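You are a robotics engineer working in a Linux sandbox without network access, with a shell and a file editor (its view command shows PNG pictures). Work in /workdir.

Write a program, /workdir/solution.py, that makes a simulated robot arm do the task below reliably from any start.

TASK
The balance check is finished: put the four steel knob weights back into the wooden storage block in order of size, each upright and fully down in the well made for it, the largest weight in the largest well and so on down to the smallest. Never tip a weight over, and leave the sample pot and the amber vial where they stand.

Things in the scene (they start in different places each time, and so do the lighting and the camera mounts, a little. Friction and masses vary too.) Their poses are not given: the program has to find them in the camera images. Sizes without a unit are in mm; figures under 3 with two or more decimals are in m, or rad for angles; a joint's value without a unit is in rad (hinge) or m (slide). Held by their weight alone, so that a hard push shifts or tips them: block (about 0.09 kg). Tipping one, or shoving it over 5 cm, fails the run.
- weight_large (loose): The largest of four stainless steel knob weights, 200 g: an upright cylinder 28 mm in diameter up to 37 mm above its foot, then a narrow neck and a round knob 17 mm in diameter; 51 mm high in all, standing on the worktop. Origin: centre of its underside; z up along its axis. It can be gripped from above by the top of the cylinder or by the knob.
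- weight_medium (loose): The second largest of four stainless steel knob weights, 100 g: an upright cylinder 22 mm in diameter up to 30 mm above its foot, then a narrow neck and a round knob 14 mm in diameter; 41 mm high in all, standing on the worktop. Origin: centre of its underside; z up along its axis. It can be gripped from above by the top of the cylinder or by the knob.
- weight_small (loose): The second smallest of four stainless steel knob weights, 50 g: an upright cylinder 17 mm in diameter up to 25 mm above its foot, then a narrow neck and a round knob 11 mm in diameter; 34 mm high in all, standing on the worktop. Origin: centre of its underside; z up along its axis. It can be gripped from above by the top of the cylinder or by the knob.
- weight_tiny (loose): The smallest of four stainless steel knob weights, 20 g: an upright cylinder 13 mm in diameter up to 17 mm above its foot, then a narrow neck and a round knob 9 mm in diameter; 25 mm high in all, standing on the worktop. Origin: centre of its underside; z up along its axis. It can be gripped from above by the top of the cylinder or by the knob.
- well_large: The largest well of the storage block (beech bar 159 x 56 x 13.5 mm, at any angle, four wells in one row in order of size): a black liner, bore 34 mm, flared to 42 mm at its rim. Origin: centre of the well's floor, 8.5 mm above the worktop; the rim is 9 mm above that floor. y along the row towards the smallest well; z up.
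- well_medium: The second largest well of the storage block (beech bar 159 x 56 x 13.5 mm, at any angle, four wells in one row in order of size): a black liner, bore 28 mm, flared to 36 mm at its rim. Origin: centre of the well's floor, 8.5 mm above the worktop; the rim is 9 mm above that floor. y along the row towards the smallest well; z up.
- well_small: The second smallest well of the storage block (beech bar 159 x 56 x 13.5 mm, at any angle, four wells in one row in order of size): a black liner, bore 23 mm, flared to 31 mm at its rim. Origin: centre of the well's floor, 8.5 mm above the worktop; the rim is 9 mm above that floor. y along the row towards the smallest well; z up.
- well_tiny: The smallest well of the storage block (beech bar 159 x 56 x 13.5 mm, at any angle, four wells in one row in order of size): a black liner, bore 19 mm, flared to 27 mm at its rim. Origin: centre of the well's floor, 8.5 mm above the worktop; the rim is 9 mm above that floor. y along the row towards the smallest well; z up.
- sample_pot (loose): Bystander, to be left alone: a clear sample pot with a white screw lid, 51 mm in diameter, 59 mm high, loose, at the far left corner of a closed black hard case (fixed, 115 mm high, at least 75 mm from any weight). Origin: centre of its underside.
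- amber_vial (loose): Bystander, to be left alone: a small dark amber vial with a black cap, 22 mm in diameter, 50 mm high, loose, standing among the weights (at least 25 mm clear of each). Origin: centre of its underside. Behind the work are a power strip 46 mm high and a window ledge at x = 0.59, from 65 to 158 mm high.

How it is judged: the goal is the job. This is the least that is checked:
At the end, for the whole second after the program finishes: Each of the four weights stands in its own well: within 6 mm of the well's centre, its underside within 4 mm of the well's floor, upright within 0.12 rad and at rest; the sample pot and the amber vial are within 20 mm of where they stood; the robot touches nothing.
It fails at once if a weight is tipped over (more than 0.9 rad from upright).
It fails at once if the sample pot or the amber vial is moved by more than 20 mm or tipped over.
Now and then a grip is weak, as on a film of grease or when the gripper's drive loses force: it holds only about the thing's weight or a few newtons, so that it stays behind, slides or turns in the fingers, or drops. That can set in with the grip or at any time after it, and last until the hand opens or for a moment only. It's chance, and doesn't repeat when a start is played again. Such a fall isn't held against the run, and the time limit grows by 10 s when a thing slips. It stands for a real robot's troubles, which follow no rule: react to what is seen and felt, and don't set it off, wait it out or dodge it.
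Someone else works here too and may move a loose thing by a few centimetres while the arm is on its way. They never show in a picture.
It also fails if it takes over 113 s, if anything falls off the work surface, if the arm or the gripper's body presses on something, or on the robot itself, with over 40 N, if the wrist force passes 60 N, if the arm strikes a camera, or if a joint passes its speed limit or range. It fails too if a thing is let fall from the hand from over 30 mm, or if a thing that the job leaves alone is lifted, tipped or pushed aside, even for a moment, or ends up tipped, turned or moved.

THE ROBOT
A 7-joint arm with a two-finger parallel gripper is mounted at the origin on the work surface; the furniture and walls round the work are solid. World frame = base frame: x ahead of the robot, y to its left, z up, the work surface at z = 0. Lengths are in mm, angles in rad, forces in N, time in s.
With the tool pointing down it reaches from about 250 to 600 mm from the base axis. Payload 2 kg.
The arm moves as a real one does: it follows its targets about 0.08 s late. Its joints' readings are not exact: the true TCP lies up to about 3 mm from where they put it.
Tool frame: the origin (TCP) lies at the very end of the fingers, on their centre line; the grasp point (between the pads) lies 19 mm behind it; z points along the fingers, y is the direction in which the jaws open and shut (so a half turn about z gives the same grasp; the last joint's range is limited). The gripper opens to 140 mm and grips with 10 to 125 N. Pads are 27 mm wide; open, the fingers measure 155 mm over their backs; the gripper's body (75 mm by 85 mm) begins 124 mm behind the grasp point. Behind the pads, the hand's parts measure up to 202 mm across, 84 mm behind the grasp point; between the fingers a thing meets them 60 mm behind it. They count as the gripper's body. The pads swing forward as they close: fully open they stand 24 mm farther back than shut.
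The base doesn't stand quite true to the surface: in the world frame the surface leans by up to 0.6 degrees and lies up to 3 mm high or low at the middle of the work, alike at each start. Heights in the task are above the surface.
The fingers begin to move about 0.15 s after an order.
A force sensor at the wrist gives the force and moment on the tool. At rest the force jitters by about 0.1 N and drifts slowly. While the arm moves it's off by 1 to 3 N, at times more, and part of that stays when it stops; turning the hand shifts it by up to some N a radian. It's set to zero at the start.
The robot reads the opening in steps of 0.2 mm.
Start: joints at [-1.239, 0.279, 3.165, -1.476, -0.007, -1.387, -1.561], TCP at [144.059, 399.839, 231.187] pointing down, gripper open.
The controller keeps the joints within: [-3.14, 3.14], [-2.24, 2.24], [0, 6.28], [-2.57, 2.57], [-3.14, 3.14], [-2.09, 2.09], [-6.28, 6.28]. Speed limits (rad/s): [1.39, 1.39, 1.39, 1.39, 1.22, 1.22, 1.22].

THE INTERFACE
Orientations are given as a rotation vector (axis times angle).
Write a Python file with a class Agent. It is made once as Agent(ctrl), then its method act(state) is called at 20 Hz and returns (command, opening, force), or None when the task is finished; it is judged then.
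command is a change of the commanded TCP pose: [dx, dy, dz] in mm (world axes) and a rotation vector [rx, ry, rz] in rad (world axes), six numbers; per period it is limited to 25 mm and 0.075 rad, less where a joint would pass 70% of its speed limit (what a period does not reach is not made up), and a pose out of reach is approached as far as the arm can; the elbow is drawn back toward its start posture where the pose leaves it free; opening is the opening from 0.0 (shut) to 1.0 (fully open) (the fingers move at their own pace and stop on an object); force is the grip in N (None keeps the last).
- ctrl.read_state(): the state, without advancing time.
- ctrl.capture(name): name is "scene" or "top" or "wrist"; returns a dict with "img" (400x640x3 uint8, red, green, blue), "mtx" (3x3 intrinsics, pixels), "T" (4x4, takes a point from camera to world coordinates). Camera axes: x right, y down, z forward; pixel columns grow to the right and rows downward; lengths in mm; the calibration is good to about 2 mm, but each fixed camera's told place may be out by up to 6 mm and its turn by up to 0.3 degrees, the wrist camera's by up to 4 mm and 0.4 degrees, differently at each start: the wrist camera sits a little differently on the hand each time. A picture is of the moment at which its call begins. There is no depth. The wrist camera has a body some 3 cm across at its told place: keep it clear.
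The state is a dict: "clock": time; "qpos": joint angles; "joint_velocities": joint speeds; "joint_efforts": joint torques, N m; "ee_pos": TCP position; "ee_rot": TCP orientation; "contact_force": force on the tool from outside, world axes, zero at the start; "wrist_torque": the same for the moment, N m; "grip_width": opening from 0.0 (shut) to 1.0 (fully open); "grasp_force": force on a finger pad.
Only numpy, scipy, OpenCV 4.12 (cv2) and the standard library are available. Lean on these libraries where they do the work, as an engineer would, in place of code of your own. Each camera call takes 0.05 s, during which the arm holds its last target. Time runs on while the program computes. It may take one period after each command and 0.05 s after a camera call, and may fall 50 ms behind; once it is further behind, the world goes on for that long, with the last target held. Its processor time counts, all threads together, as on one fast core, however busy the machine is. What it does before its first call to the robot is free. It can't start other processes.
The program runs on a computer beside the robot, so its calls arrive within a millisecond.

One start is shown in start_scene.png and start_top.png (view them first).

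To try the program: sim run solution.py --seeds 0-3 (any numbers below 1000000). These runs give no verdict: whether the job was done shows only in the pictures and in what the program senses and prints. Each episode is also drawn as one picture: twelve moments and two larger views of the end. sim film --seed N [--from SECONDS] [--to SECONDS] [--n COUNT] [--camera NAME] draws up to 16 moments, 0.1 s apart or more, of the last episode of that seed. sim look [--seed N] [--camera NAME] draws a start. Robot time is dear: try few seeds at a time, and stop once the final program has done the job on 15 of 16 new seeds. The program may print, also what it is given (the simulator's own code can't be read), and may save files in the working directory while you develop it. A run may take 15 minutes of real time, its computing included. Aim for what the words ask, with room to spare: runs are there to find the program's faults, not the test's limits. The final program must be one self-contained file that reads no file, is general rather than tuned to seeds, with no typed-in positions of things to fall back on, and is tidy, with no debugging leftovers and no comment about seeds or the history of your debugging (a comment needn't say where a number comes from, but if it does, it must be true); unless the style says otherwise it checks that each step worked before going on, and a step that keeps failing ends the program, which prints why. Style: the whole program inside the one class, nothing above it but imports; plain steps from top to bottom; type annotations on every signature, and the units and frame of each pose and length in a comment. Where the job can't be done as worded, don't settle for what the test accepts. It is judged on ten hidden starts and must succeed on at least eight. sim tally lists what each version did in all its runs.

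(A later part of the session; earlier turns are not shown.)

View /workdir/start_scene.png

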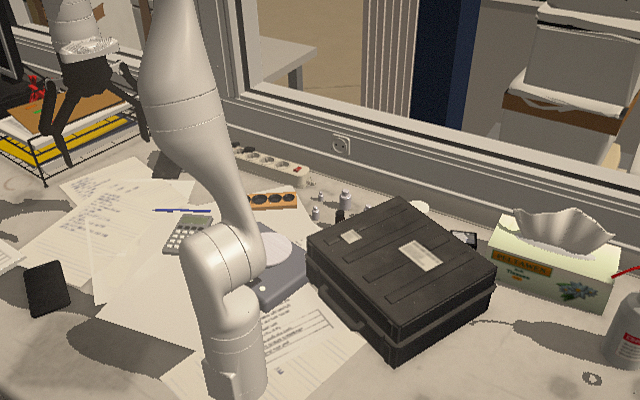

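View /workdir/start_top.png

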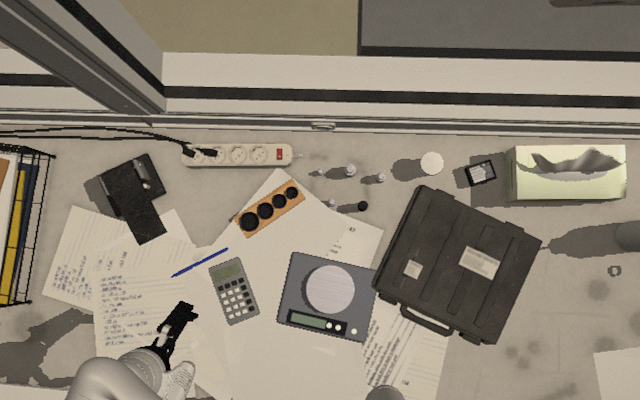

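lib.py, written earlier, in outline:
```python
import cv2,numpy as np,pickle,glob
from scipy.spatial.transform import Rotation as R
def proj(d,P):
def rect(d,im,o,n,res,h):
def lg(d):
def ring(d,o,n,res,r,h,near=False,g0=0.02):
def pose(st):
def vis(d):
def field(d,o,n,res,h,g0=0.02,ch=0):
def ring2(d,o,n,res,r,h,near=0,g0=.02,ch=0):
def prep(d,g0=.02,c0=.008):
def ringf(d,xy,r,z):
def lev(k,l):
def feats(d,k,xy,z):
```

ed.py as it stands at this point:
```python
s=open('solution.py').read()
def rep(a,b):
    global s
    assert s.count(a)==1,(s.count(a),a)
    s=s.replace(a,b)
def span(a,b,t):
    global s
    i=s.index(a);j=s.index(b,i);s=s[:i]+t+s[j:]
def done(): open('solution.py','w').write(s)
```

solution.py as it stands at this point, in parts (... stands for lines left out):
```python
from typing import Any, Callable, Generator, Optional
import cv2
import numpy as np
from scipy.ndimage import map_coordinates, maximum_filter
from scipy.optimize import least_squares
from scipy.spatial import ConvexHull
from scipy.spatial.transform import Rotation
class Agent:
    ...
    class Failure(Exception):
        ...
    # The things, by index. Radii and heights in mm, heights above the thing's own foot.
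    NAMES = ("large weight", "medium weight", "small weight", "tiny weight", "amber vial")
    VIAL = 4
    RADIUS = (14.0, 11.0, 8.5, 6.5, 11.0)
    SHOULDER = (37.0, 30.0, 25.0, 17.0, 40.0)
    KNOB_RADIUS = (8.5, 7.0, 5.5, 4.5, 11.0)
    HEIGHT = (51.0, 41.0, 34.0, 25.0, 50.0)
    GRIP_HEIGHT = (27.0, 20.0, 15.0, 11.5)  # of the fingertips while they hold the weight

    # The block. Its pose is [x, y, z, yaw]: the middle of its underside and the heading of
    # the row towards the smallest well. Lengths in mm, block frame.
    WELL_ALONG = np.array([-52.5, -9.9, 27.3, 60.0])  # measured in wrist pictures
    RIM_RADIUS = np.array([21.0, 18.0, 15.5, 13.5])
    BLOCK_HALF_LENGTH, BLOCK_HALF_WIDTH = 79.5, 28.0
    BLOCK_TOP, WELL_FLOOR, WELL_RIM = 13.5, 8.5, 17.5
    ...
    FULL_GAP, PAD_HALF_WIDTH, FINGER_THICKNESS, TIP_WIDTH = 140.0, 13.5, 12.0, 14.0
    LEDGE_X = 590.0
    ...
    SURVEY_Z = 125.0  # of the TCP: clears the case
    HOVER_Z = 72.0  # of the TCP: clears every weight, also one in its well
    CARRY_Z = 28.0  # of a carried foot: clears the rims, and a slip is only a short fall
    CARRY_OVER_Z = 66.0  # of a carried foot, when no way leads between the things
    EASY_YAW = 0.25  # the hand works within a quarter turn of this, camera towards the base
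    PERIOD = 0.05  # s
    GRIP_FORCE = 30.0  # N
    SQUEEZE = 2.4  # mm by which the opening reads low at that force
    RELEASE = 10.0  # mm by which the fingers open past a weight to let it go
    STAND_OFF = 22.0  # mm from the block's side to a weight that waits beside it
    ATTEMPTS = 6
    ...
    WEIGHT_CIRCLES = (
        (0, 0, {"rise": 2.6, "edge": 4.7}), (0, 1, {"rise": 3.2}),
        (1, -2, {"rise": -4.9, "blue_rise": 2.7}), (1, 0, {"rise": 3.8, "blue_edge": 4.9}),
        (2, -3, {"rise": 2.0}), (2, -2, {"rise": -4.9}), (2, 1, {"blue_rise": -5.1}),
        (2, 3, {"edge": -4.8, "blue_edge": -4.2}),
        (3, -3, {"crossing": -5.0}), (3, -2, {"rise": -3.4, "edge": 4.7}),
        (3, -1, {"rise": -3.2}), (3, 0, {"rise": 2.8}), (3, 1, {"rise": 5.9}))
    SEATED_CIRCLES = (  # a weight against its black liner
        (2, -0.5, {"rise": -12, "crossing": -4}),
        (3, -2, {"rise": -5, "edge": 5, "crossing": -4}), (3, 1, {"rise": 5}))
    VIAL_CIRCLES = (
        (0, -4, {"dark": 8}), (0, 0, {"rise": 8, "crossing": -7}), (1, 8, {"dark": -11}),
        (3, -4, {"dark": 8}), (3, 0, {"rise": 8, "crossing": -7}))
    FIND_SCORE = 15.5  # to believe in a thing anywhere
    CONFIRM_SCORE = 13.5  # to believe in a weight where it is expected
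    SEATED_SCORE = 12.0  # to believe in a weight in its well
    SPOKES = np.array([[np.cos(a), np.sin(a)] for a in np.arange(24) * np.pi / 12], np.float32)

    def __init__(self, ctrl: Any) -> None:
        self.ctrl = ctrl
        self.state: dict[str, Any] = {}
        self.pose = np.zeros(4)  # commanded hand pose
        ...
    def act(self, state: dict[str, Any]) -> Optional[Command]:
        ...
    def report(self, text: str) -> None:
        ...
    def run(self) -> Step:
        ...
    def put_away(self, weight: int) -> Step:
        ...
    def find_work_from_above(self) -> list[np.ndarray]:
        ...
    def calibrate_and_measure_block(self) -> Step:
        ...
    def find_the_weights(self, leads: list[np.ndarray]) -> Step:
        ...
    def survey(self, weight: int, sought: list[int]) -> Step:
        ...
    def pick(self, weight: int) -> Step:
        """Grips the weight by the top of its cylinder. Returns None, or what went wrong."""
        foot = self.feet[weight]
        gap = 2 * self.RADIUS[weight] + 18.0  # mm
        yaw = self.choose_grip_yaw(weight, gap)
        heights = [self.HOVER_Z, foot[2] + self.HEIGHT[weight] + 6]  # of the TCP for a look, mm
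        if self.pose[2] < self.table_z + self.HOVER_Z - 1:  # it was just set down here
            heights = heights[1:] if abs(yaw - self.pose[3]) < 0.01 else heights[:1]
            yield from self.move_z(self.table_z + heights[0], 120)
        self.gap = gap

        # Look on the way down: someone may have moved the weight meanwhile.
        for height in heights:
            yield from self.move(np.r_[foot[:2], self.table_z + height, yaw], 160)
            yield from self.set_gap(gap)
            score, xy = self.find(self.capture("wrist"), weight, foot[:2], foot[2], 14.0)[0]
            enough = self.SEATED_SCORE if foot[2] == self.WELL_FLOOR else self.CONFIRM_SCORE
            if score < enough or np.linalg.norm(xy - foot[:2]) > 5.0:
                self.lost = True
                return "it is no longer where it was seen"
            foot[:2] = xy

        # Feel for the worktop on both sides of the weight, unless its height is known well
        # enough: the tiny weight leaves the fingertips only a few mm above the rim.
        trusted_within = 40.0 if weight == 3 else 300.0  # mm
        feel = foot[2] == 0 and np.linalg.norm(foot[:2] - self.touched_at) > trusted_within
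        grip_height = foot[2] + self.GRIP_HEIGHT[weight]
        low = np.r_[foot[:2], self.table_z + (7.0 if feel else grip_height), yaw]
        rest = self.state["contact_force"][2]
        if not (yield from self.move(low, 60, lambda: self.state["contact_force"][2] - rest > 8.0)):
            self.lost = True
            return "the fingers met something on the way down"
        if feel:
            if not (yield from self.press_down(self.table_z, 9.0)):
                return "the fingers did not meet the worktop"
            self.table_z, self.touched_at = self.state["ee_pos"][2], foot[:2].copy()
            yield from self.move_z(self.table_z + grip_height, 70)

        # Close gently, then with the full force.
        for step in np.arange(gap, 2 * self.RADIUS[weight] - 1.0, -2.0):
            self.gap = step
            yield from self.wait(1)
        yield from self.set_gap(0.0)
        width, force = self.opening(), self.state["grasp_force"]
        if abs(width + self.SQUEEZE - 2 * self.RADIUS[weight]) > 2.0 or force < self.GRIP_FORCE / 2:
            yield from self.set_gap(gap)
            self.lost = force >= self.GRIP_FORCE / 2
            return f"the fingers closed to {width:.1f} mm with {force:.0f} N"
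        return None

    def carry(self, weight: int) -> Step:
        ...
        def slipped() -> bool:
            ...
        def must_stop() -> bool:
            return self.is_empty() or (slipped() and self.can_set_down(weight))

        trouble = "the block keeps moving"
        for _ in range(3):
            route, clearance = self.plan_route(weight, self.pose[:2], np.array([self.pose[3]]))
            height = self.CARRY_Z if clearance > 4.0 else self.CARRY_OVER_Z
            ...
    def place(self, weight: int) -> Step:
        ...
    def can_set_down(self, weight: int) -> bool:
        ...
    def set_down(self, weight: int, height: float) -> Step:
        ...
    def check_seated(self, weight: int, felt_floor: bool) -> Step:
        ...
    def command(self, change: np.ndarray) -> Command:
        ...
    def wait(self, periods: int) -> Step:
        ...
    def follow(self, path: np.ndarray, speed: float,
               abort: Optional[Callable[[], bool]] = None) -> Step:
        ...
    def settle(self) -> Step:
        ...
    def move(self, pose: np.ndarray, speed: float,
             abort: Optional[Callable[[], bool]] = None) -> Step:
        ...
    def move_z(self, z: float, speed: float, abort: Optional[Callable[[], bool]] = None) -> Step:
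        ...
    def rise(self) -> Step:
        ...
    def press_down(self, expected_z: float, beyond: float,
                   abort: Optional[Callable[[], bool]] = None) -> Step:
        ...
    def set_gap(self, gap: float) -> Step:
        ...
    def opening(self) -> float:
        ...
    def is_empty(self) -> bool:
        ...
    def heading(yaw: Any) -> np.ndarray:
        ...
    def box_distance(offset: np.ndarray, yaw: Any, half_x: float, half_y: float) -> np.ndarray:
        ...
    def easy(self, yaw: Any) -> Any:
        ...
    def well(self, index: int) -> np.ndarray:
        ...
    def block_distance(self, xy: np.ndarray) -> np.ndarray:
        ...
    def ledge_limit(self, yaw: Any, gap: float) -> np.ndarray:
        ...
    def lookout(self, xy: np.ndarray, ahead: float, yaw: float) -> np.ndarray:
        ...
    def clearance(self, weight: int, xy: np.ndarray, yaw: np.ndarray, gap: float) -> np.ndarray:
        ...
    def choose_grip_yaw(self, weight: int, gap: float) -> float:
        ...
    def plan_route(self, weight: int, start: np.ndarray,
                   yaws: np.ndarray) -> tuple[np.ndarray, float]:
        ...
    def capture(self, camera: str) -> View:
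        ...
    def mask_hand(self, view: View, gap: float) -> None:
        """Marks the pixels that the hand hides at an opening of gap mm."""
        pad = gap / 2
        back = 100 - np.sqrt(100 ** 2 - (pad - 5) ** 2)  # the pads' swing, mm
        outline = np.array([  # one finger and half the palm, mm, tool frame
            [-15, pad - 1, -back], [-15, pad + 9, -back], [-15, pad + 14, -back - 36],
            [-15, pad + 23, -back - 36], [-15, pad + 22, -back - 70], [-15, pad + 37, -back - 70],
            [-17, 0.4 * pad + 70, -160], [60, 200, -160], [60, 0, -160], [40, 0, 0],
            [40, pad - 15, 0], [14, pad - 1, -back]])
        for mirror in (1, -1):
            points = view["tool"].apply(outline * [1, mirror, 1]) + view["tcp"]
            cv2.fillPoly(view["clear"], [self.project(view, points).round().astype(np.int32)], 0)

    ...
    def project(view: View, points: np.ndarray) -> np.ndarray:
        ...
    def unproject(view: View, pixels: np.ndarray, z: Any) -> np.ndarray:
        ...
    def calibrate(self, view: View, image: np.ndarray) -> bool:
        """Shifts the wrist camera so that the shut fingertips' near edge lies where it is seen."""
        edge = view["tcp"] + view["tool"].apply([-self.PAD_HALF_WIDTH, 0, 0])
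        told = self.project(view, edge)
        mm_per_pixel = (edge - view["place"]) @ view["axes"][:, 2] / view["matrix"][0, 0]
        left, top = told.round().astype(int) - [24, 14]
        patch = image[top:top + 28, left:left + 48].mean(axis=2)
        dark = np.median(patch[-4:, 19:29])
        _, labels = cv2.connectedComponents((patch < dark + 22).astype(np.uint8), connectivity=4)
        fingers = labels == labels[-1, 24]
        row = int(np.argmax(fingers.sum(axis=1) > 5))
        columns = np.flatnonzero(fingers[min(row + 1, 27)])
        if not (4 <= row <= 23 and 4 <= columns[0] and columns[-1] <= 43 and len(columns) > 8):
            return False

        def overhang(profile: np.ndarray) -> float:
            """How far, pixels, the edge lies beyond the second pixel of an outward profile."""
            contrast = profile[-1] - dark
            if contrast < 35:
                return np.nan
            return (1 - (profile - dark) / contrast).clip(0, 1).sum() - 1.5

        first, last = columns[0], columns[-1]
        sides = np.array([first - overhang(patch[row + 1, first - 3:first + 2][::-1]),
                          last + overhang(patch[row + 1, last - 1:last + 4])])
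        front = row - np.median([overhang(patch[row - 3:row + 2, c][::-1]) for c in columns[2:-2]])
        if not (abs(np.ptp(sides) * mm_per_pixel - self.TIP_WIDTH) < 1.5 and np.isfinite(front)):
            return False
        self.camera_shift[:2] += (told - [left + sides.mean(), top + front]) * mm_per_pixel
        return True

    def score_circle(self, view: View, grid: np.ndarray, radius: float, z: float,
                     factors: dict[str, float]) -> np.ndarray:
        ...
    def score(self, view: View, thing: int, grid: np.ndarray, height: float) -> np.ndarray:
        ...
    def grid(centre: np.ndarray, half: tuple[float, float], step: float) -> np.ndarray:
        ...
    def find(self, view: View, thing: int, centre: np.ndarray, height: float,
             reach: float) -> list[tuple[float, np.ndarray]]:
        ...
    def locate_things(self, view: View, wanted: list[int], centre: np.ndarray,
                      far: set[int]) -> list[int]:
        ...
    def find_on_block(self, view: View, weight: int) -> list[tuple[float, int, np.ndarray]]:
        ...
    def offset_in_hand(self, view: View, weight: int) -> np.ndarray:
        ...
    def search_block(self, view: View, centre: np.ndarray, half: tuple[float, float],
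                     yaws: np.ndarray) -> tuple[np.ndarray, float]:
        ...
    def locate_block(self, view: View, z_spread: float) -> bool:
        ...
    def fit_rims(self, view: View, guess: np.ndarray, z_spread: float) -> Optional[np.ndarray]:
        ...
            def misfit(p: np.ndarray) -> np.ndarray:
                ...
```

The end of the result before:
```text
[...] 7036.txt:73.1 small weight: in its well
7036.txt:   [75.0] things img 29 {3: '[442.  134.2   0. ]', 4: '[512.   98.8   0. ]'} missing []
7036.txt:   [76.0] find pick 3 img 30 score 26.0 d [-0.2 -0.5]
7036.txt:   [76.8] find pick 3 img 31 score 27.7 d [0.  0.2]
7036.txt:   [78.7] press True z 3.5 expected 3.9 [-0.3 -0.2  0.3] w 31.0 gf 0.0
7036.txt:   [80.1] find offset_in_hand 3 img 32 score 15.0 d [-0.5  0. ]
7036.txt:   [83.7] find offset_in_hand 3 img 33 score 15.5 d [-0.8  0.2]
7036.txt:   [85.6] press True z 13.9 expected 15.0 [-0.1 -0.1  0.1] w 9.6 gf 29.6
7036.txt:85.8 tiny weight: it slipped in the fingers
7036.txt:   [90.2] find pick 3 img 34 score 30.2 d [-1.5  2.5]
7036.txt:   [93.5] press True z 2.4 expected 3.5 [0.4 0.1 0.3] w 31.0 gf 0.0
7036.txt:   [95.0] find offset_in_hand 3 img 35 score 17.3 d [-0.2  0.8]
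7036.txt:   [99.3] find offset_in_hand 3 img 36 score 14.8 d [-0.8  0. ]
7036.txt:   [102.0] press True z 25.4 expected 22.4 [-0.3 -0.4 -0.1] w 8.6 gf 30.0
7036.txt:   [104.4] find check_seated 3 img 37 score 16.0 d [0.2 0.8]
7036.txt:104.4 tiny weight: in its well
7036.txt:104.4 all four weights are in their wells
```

```bash
cd /workdir; sim film --seed 7 --from 84.9 --to 88 --n 16 --camera wrist; python3 -c "
from lib import *
for k,a,b in(('1763',85.2,87.8),('7036',59.8,61.2),('7036',99.3,102.5)):
  D,L=pickle.load(open(f'data/r_{k}.pk','rb'));print(D[5]['block'])
  for st,ps,g in L[::1 if k=='1763' else 2]:
    if a<st['clock']<b:print(k,'%.2f'%st['clock'],g,round(st['grip_width']*140,1),round(st['grasp_force']),st['ee_pos'].round(1),st['contact_force'].round(1))
"; ls -t pics | head -1
```

```text
picture: /workdir/pics/part_0_7.png
[418.985 314.332   8.093   1.051]
1763 85.24 0.0 9.6 30 [428.   66.3  43.5] [-0.1 -0.8 -0.1]
1763 85.29 0.0 9.6 30 [430.1  69.2  43.6] [-0.2 -1.  -0.5]
1763 85.34 0.0 9.6 30 [432.2  73.2  43.6] [-0.4 -1.2  0.2]
1763 85.39 0.0 9.6 30 [434.2  78.1  43.6] [ 0.  -0.9  0.6]
1763 85.44 0.0 9.6 30 [436.   83.4  43.6] [ 0.4 -1.3  0.5]
1763 85.49 0.0 9.6 30 [437.6  88.8  43.6] [ 0.3 -0.6  0.3]
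1763 85.54 0.0 9.6 30 [439.1  94.1  43.6] [ 0.  -0.3  0.2]
1763 85.59 0.0 9.6 30 [440.5  99.5  43.6] [-0.1 -0.1  0.3]
1763 85.64 0.0 9.6 30 [441.8 104.8  43.5] [0.2 0.1 0.4]
1763 85.69 0.0 12.2 5 [443.  110.1  43.5] [ 0.1 -0.4  0.2]
1763 85.74 0.0 12.7 1 [444.2 115.3  43.5] [ 0.3  1.4 -0.6]
1763 85.79 0.0 7.9 33 [444.8 118.4  43.6] [ 0.1  1.2 -0.4]
1763 85.84 0.0 4.6 73 [444.8 119.   43.6] [ 0.4  0.1 -0.4]
1763 85.89 0.0 4.6 73 [444.7 118.7  43.5] [ 0.4 -0.1 -0.5]
1763 85.99 0.0 4.6 73 [444.7 118.1  43.4] [ 0.3 -0.  -0.1]
1763 86.04 0.0 4.6 73 [444.8 118.   42.9] [ 0.3  0.  -0.1]
1763 86.09 0.0 4.6 73 [444.8 117.9  41.8] [-0.3  0.1 -0.2]
1763 86.14 0.0 4.6 73 [444.8 117.8  40.6] [-0.3 -0.2 -0.4]
1763 86.19 0.0 4.6 73 [444.8 117.8  39.3] [ 0.1  0.1 -0.7]
1763 86.24 0.0 4.6 73 [444.7 117.8  38.1] [ 0.1 -0.  -0.3]
1763 86.29 0.0 4.6 73 [444.7 117.8  36.9] [-0.1 -0.2 -0.4]
1763 86.34 0.0 4.6 73 [444.7 117.8  35.7] [-0.1 -0.4  0.1]
1763 86.39 0.0 4.6 73 [444.7 117.8  34.5] [-0.2 -0.2 -0.2]
1763 86.44 0.0 4.6 73 [444.7 117.8  33.3] [-0.1 -0.4 -0.1]
1763 86.49 0.0 4.6 73 [444.7 117.8  32. ] [-0.   0.  -0.1]
1763 86.54 0.0 4.6 73 [444.7 117.8  30.8] [-0.1 -0.  -0.3]
1763 86.59 0.0 4.6 73 [444.7 117.8  29.6] [-0.  -0.3 -0.5]
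1763 86.64 0.0 4.6 73 [444.7 117.8  28.4] [-0.  -0.3 -0.4]
1763 86.69 0.0 4.6 73 [444.7 117.8  27.2] [-0.1  0.1 -0.4]
1763 86.74 0.0 4.6 73 [444.7 117.8  26. ] [ 0.1 -0.7 -0.3]
1763 86.79 0.0 4.6 73 [444.7 117.8  24.8] [-0.1 -0.6 -0.5]
1763 86.84 0.0 4.6 73 [444.7 117.8  23.6] [-0.1 -0.5  0. ]
1763 86.89 0.0 4.6 73 [444.7 117.8  22.4] [-0.2 -0.2  0.3]
1763 86.94 0.0 4.6 73 [444.7 117.8  21.2] [-0.1 -0.5 -0.2]
1763 86.99 0.0 4.6 76 [444.8 117.8  20.2] [-1.2  0.1  8.3]
1763 87.04 0.0 4.6 76 [445.2 118.1  20.2] [-1.4 -0.7  8.1]
1763 87.09 0.0 4.6 76 [445.4 118.1  20.3] [-1.2 -0.6  5.9]
1763 87.14 0.0 4.6 75 [445.5 118.1  20.3] [-1.2 -0.5  5.2]
1763 87.19 0.0 4.6 75 [445.4 118.1  20.4] [-0.6 -0.3  3.4]
1763 87.24 0.0 4.6 74 [445.3 118.   20.6] [-0.3 -0.4 -0.1]
1763 87.29 0.0 4.6 73 [445.2 117.9  20.6] [ 0.1 -0.4 -0.2]
1763 87.34 23.0 4.6 74 [445.1 117.9  20.5] [ 0.  -0.1  0.7]
1763 87.39 23.0 4.6 74 [445.1 117.9  20.5] [-0.3 -0.3  1.3]
1763 87.44 23.0 4.6 74 [445.1 117.9  20.5] [-0.  -0.3  1.2]
1763 87.49 23.0 14.6 4 [445.3 118.   20.7] [-0.3  0.1  1.8]
1763 87.54 23.0 22.5 3 [445.2 118.1  20.7] [-0.3 -0.3  1.1]
1763 87.59 23.0 23.0 3 [445.1 118.1  20.6] [-0.   0.1  1.1]
1763 87.64 23.0 23.0 2 [445.  118.   20.9] [-0.   0.3  0. ]
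1763 87.69 23.0 23.0 0 [444.7 117.9  21.9] [ 0.1 -0.5 -1.1]
1763 87.74 23.0 23.0 0 [444.5 117.7  24.1] [ 0.3 -0.7 -1.4]
1763 87.79 23.0 23.0 0 [444.4 117.6  27.5] [ 0.5 -1.  -1.1]
[423.547 308.097   6.383   1.424]
7036 59.92 0.0 14.1 31 [510.4 160.   19.1] [ 0.4 -0.1  0.4]
7036 60.02 0.0 14.8 24 [510.1 160.   19.5] [ 0.2 -0.1 -0.8]
7036 60.12 0.0 16.5 3 [509.9 159.9  21.7] [ 0.3 -0.5 -0.1]
7036 60.23 0.0 16.5 3 [510.3 160.   23.1] [ 0.5 -0.3  0.2]
7036 60.38 0.0 16.5 3 [510.3 160.1  23. ] [ 0.1 -0.1  0.7]
7036 60.48 0.0 16.5 3 [510.4 160.1  22.3] [ 0.2 -0.1  0.4]
7036 60.58 0.0 13.8 32 [510.5 160.2  21.3] [-0.   0.1  3.8]
7036 60.67 0.0 13.8 32 [511.  160.3  21.4] [-0.4 -0.4  4.2]
7036 60.77 0.0 13.8 32 [510.9 160.3  21.5] [-0.2 -0.2  2. ]
7036 60.88 0.0 13.8 32 [510.5 160.1  21.6] [ 0.2 -0.4 -0.2]
7036 60.98 27.0 13.8 32 [510.4 160.1  21.5] [ 0.1 -0.2  0.7]
7036 61.08 27.0 23.7 0 [510.4 160.1  21.4] [-0.4 -0.1 -0. ]
7036 61.17 27.0 27.0 0 [510.3 160.   21.3] [ 0.3 -0.  -0. ]
[423.547 308.097   6.383   1.424]
7036 99.38 0.0 9.5 30 [481.6 359.6  41.7] [ 0.3  0.1 -0.2]
7036 99.47 0.0 12.4 3 [479.4 359.9  41.7] [ 0.9 -0.2 -0.5]
7036 99.58 0.0 8.6 30 [473.8 360.6  41.7] [ 1.5 -0.1 -0.3]
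7036 99.67 0.0 8.6 30 [465.  362.   41.7] [ 0.7 -0.1 -0.7]
7036 99.78 0.0 8.6 30 [454.9 363.6  41.7] [-0.1  0.3 -0.4]
7036 99.88 0.0 8.6 30 [445.2 365.2  41.7] [-0.1 -0.1 -0.2]
7036 99.97 0.0 8.6 30 [437.6 366.5  41.8] [-0.5  0.   0. ]
7036 100.08 0.0 8.6 30 [433.5 367.2  41.8] [-0.4  0.1 -0.3]
7036 100.17 0.0 8.6 30 [432.6 367.5  41.9] [ 0.4 -0.2  0. ]
7036 100.28 0.0 8.6 30 [432.9 367.3  41.9] [ 0.3 -0.1 -0.1]
7036 100.38 0.0 8.6 30 [433.1 367.1  41.8] [ 0.3  0.1 -0.3]
7036 100.47 0.0 8.6 30 [433.1 367.1  41.8] [ 0.3 -0.  -0.1]
7036 100.58 0.0 8.6 30 [433.1 367.1  41.8] [ 0.1 -0.1 -0.2]
7036 100.67 0.0 8.6 30 [433.1 367.1  41.8] [ 0.2 -0.3 -0.3]
7036 100.78 0.0 8.6 30 [433.1 367.1  41.8] [ 0.2 -0.  -0.1]
7036 100.88 0.0 8.6 30 [433.1 367.1  41.7] [ 0.2 -0.1  0.3]
7036 100.97 0.0 8.6 30 [433.2 367.2  40.1] [-0.3 -0.2  0. ]
7036 101.08 0.0 8.6 30 [433.2 367.1  37.6] [-0.1 -0.2 -0.3]
7036 101.17 0.0 8.6 30 [433.1 367.1  35.1] [-0.  -0.6 -0.2]
7036 101.28 0.0 8.6 30 [433.1 367.1  32.7] [ 0.3 -0.1 -0.3]
7036 101.38 0.0 8.6 30 [433.1 367.1  30.3] [-0.3 -0.2 -0.5]
7036 101.47 0.0 8.6 30 [433.1 367.1  27.9] [-0.3 -0.5  0.2]
7036 101.58 0.0 8.6 30 [433.1 367.1  25.8] [ 0.1 -0.3 -0.3]
7036 101.67 0.0 8.6 30 [433.2 367.3  25.1] [-0.8 -0.9  4. ]
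7036 101.78 0.0 8.6 30 [433.6 367.6  25.1] [-0.8 -0.8  3.5]
7036 101.88 0.0 8.6 30 [433.6 367.6  25.2] [-0.4 -0.6  2.1]
7036 101.97 0.0 8.6 30 [433.4 367.3  25.4] [-0.3 -0.4 -0.1]
7036 102.08 23.0 8.6 30 [433.3 367.3  25.3] [-0.4 -0.   0.5]
7036 102.17 23.0 18.4 0 [433.3 367.3  25.2] [-0.2 -0.6  0.2]
7036 102.28 23.0 23.0 0 [433.2 367.2  25.1] [-0.2 -0.3 -0.2]
7036 102.38 23.0 23.0 0 [433.  367.   26.2] [-0.4 -0.  -0.5]
7036 102.47 23.0 23.0 0 [432.8 366.8  31.1] [ 0.2  0.  -0.5]
part_0_7.png
```

View /workdir/pics/part_0_7.png

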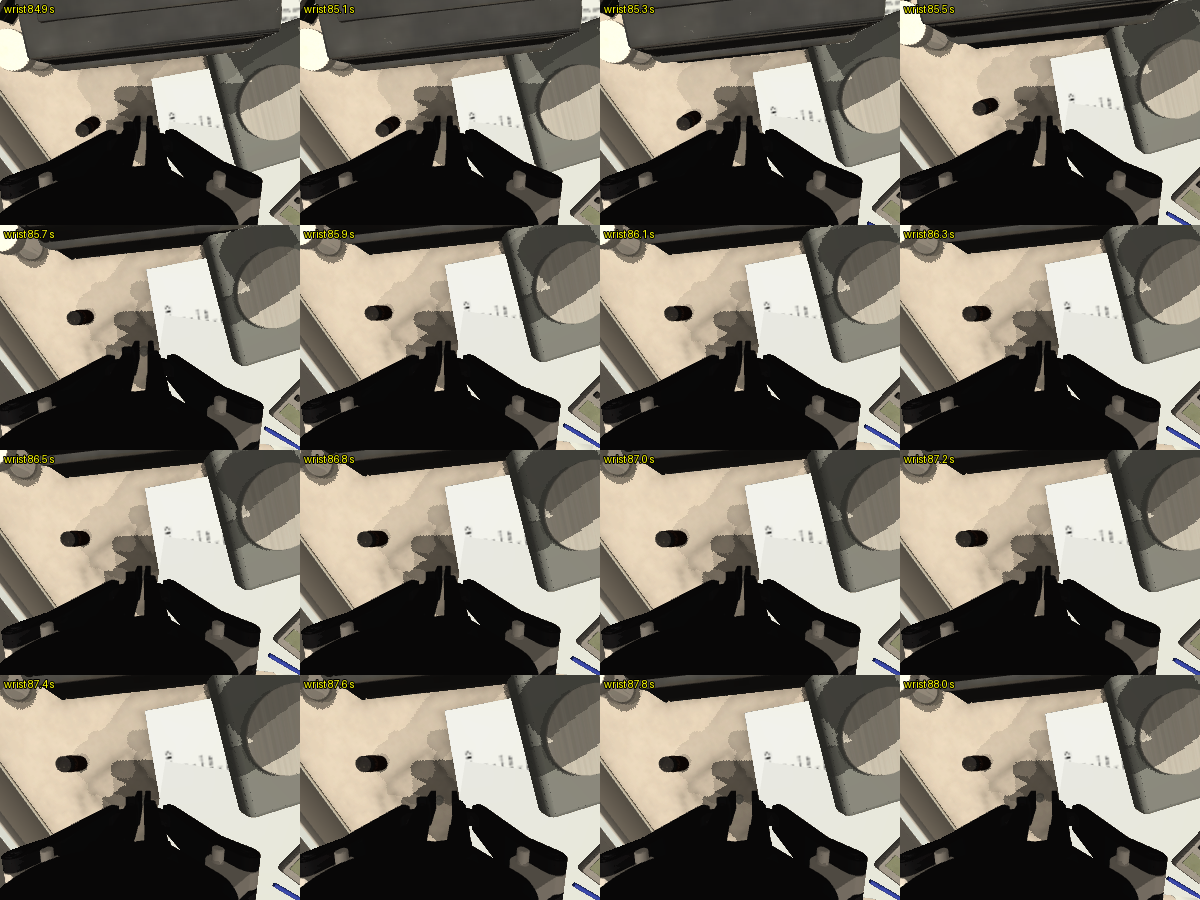

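```bash
cd /workdir; python3 - <<'E'
from ed import *
span("        foot = self.feet[weight]\n        gap =","        grip_height = foot[2]",'''        foot = self.feet[weight]
        heights = [self.HOVER_Z, foot[2] + self.HEIGHT[weight] + 6]  # of the TCP for a look, mm
        regrip = self.pose[2] < self.table_z + self.HOVER_Z - 1  # it stands between the fingers
        if regrip:
            gap, yaw, heights = self.gap, self.pose[3], heights[1:]
        else:
            gap = 2 * self.RADIUS[weight] + 18.0  # mm
            yaw = self.choose_grip_yaw(weight, gap)
        self.gap = gap

        # Look on the way down: someone may have moved the weight meanwhile.
        for height in heights:
            yield from self.move(np.r_[foot[:2], self.table_z + height, yaw], 160)
            yield from self.set_gap(gap)
            score, xy = self.find(self.capture("wrist"), weight, foot[:2], foot[2], 14.0)[0]
            if score < self.CONFIRM_SCORE or np.linalg.norm(xy - foot[:2]) > (2.5 if regrip else 5.0):
                self.lost = True
                return "it is no longer where it was seen"
            foot[:2] = xy

        # Feel for the worktop on both sides of the weight, unless its height is known well
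        # enough: the tiny weight leaves the fingertips very little room above the rim.
        trusted_within = 40.0 if weight == 3 else 400.0  # mm
        feel = (foot[2] == 0 and not regrip
                and np.linalg.norm(foot[:2] - self.touched_at) > trusted_within)
''')
rep("(27.0, 20.0, 15.0, 11.5)","(27.0, 19.0, 14.0, 10.7)")
rep("CONFIRM_SCORE = 13.5  # to believe in a weight where it is expected\n    SEATED_SCORE = 12.0  # to believe in a weight in its well","CONFIRM_SCORE = 12.0  # to believe in a weight where it is expected")
import ed
ed.s=ed.s.replace("SEATED_SCORE","CONFIRM_SCORE")
rep("apply([-self.PAD_HALF_WIDTH, 0, 0])","apply([self.TIP_EDGE_X, 0, 0])")
rep("    LEDGE_X =","    TIP_EDGE_X = -11.4  # the fingertips' near edge, set so that looks at different yaws agree\n    LEDGE_X =")
ed.s=ed.s.replace("[-15, pad","[-13, pad").replace("[-17, 0.4","[-15, 0.4").replace("[14, pad - 1","[16, pad - 1")
rep("if clearance > 4.0","if clearance > 5.0")
done()
E
cat > t17.py <<'E'
from lib import *
import solution,time
rng=np.random.default_rng(1);A=solution.Agent
SL=np.array([(428,60),(440,133),(512,96),(508,161),(498,22)],float)
bal=np.array([[333,208],[298,30],[150,60],[185,240]],np.float32);strip=np.array([[515,215],[570,215],[570,500],[515,500]],np.float32);calc=np.array([[322,322],[298,385],[200,340],[225,280]],np.float32)
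res=[]
for t in range(150):
    a=A(None);a.block=np.array([rng.uniform(410,427),rng.uniform(272,328),0,rng.uniform(0,6.28)]);a.pose=np.array([450,100,100,.6])
    for k,i in enumerate(rng.permutation(5)):a.feet[k]=np.r_[SL[i]+rng.uniform(-7,7,2),0]
    while t%2:
        p=a.feet[0][:2]+rng.uniform(15,35)*a.heading(rng.uniform(0,7))
        if all(np.linalg.norm(p-a.feet[k][:2])>14+A.RADIUS[k]+22 for k in range(1,5)) and p[0]<535 and p[1]<185:a.feet[0][:2]=p;break
    a.free_points=[f[:2].copy() for f in a.feet.values()]
    for w in range(4):
        r=A.RADIUS[w];t0=time.time();y=a.choose_grip_yaw(w,2*r+18);dt=time.time()-t0;gr=a.clearance(w,a.feet[w][:2],y,2*r+18)
        rt,cl=a.plan_route(w,a.feet[w][:2],np.array([y]))
        m=[]
        for poly in(bal,strip,calc):
            P=np.concatenate([rt[:,:2]+x*14*a.heading(rt[:,2])+yy*(r+9)*a.heading(rt[:,2]+np.pi/2) for x in(-1,0,1) for yy in(-1,0,1)])
            m.append(min(-cv2.pointPolygonTest(poly,tuple(map(float,p)),True) for p in P))
        cross=a.clearance(w,rt[-1,:2]+np.linspace(0,1,9)[:,None]*(a.well(w)-rt[-1,:2]),rt[-1,2],2*r+10).min()
        res.append([w,gr,cl,*m,a.block_distance(rt[:,:2]).min(),cross,abs(y-a.pose[3]),abs(rt[-1,2]-y),np.linalg.norm(np.diff(rt[:,:2],axis=0),axis=1).sum(),dt])
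        a.pose[3]=rt[-1,2];a.feet[w]=np.r_[a.well(w),8.5];a.placed.add(w)
res=np.array(res);print('w griproom routeclear balance strip calc block cross rot1 rot2 len dt')
for q in(0,1,5,50,95,100):print(q,np.percentile(res,q,axis=0).round(1))
print('high',(res[:,2]<=5).mean())
E
python3 t17.py
```

```text
w griproom routeclear balance strip calc block cross rot1 rot2 len dt
0 [  0.    9.8 -17.8   7.2  -9.7  -2.9  -4.8  10.2   0.    0.   68.6   0. ]
1 [ 0.  10.2  3.2 20.3 -7.6  3.9  9.4 10.2  0.   0.  83.9  0. ]
5 [  0.   11.3   6.5  31.2   0.6  17.9  20.5  10.2   0.    0.  102.4   0.1]
50 [  1.5  24.4  15.8  76.6  34.3 116.9  22.   13.4   0.    0.  204.6   0.1]
95 [  3.   52.4  28.1 129.4  96.8 147.7  22.   88.9   1.3   1.4 310.1   0.2]
100 [  3.   92.3  67.3 141.8 124.4 165.6  22.  151.6   1.9   2.6 375.4   0.2]
high 0.03
```

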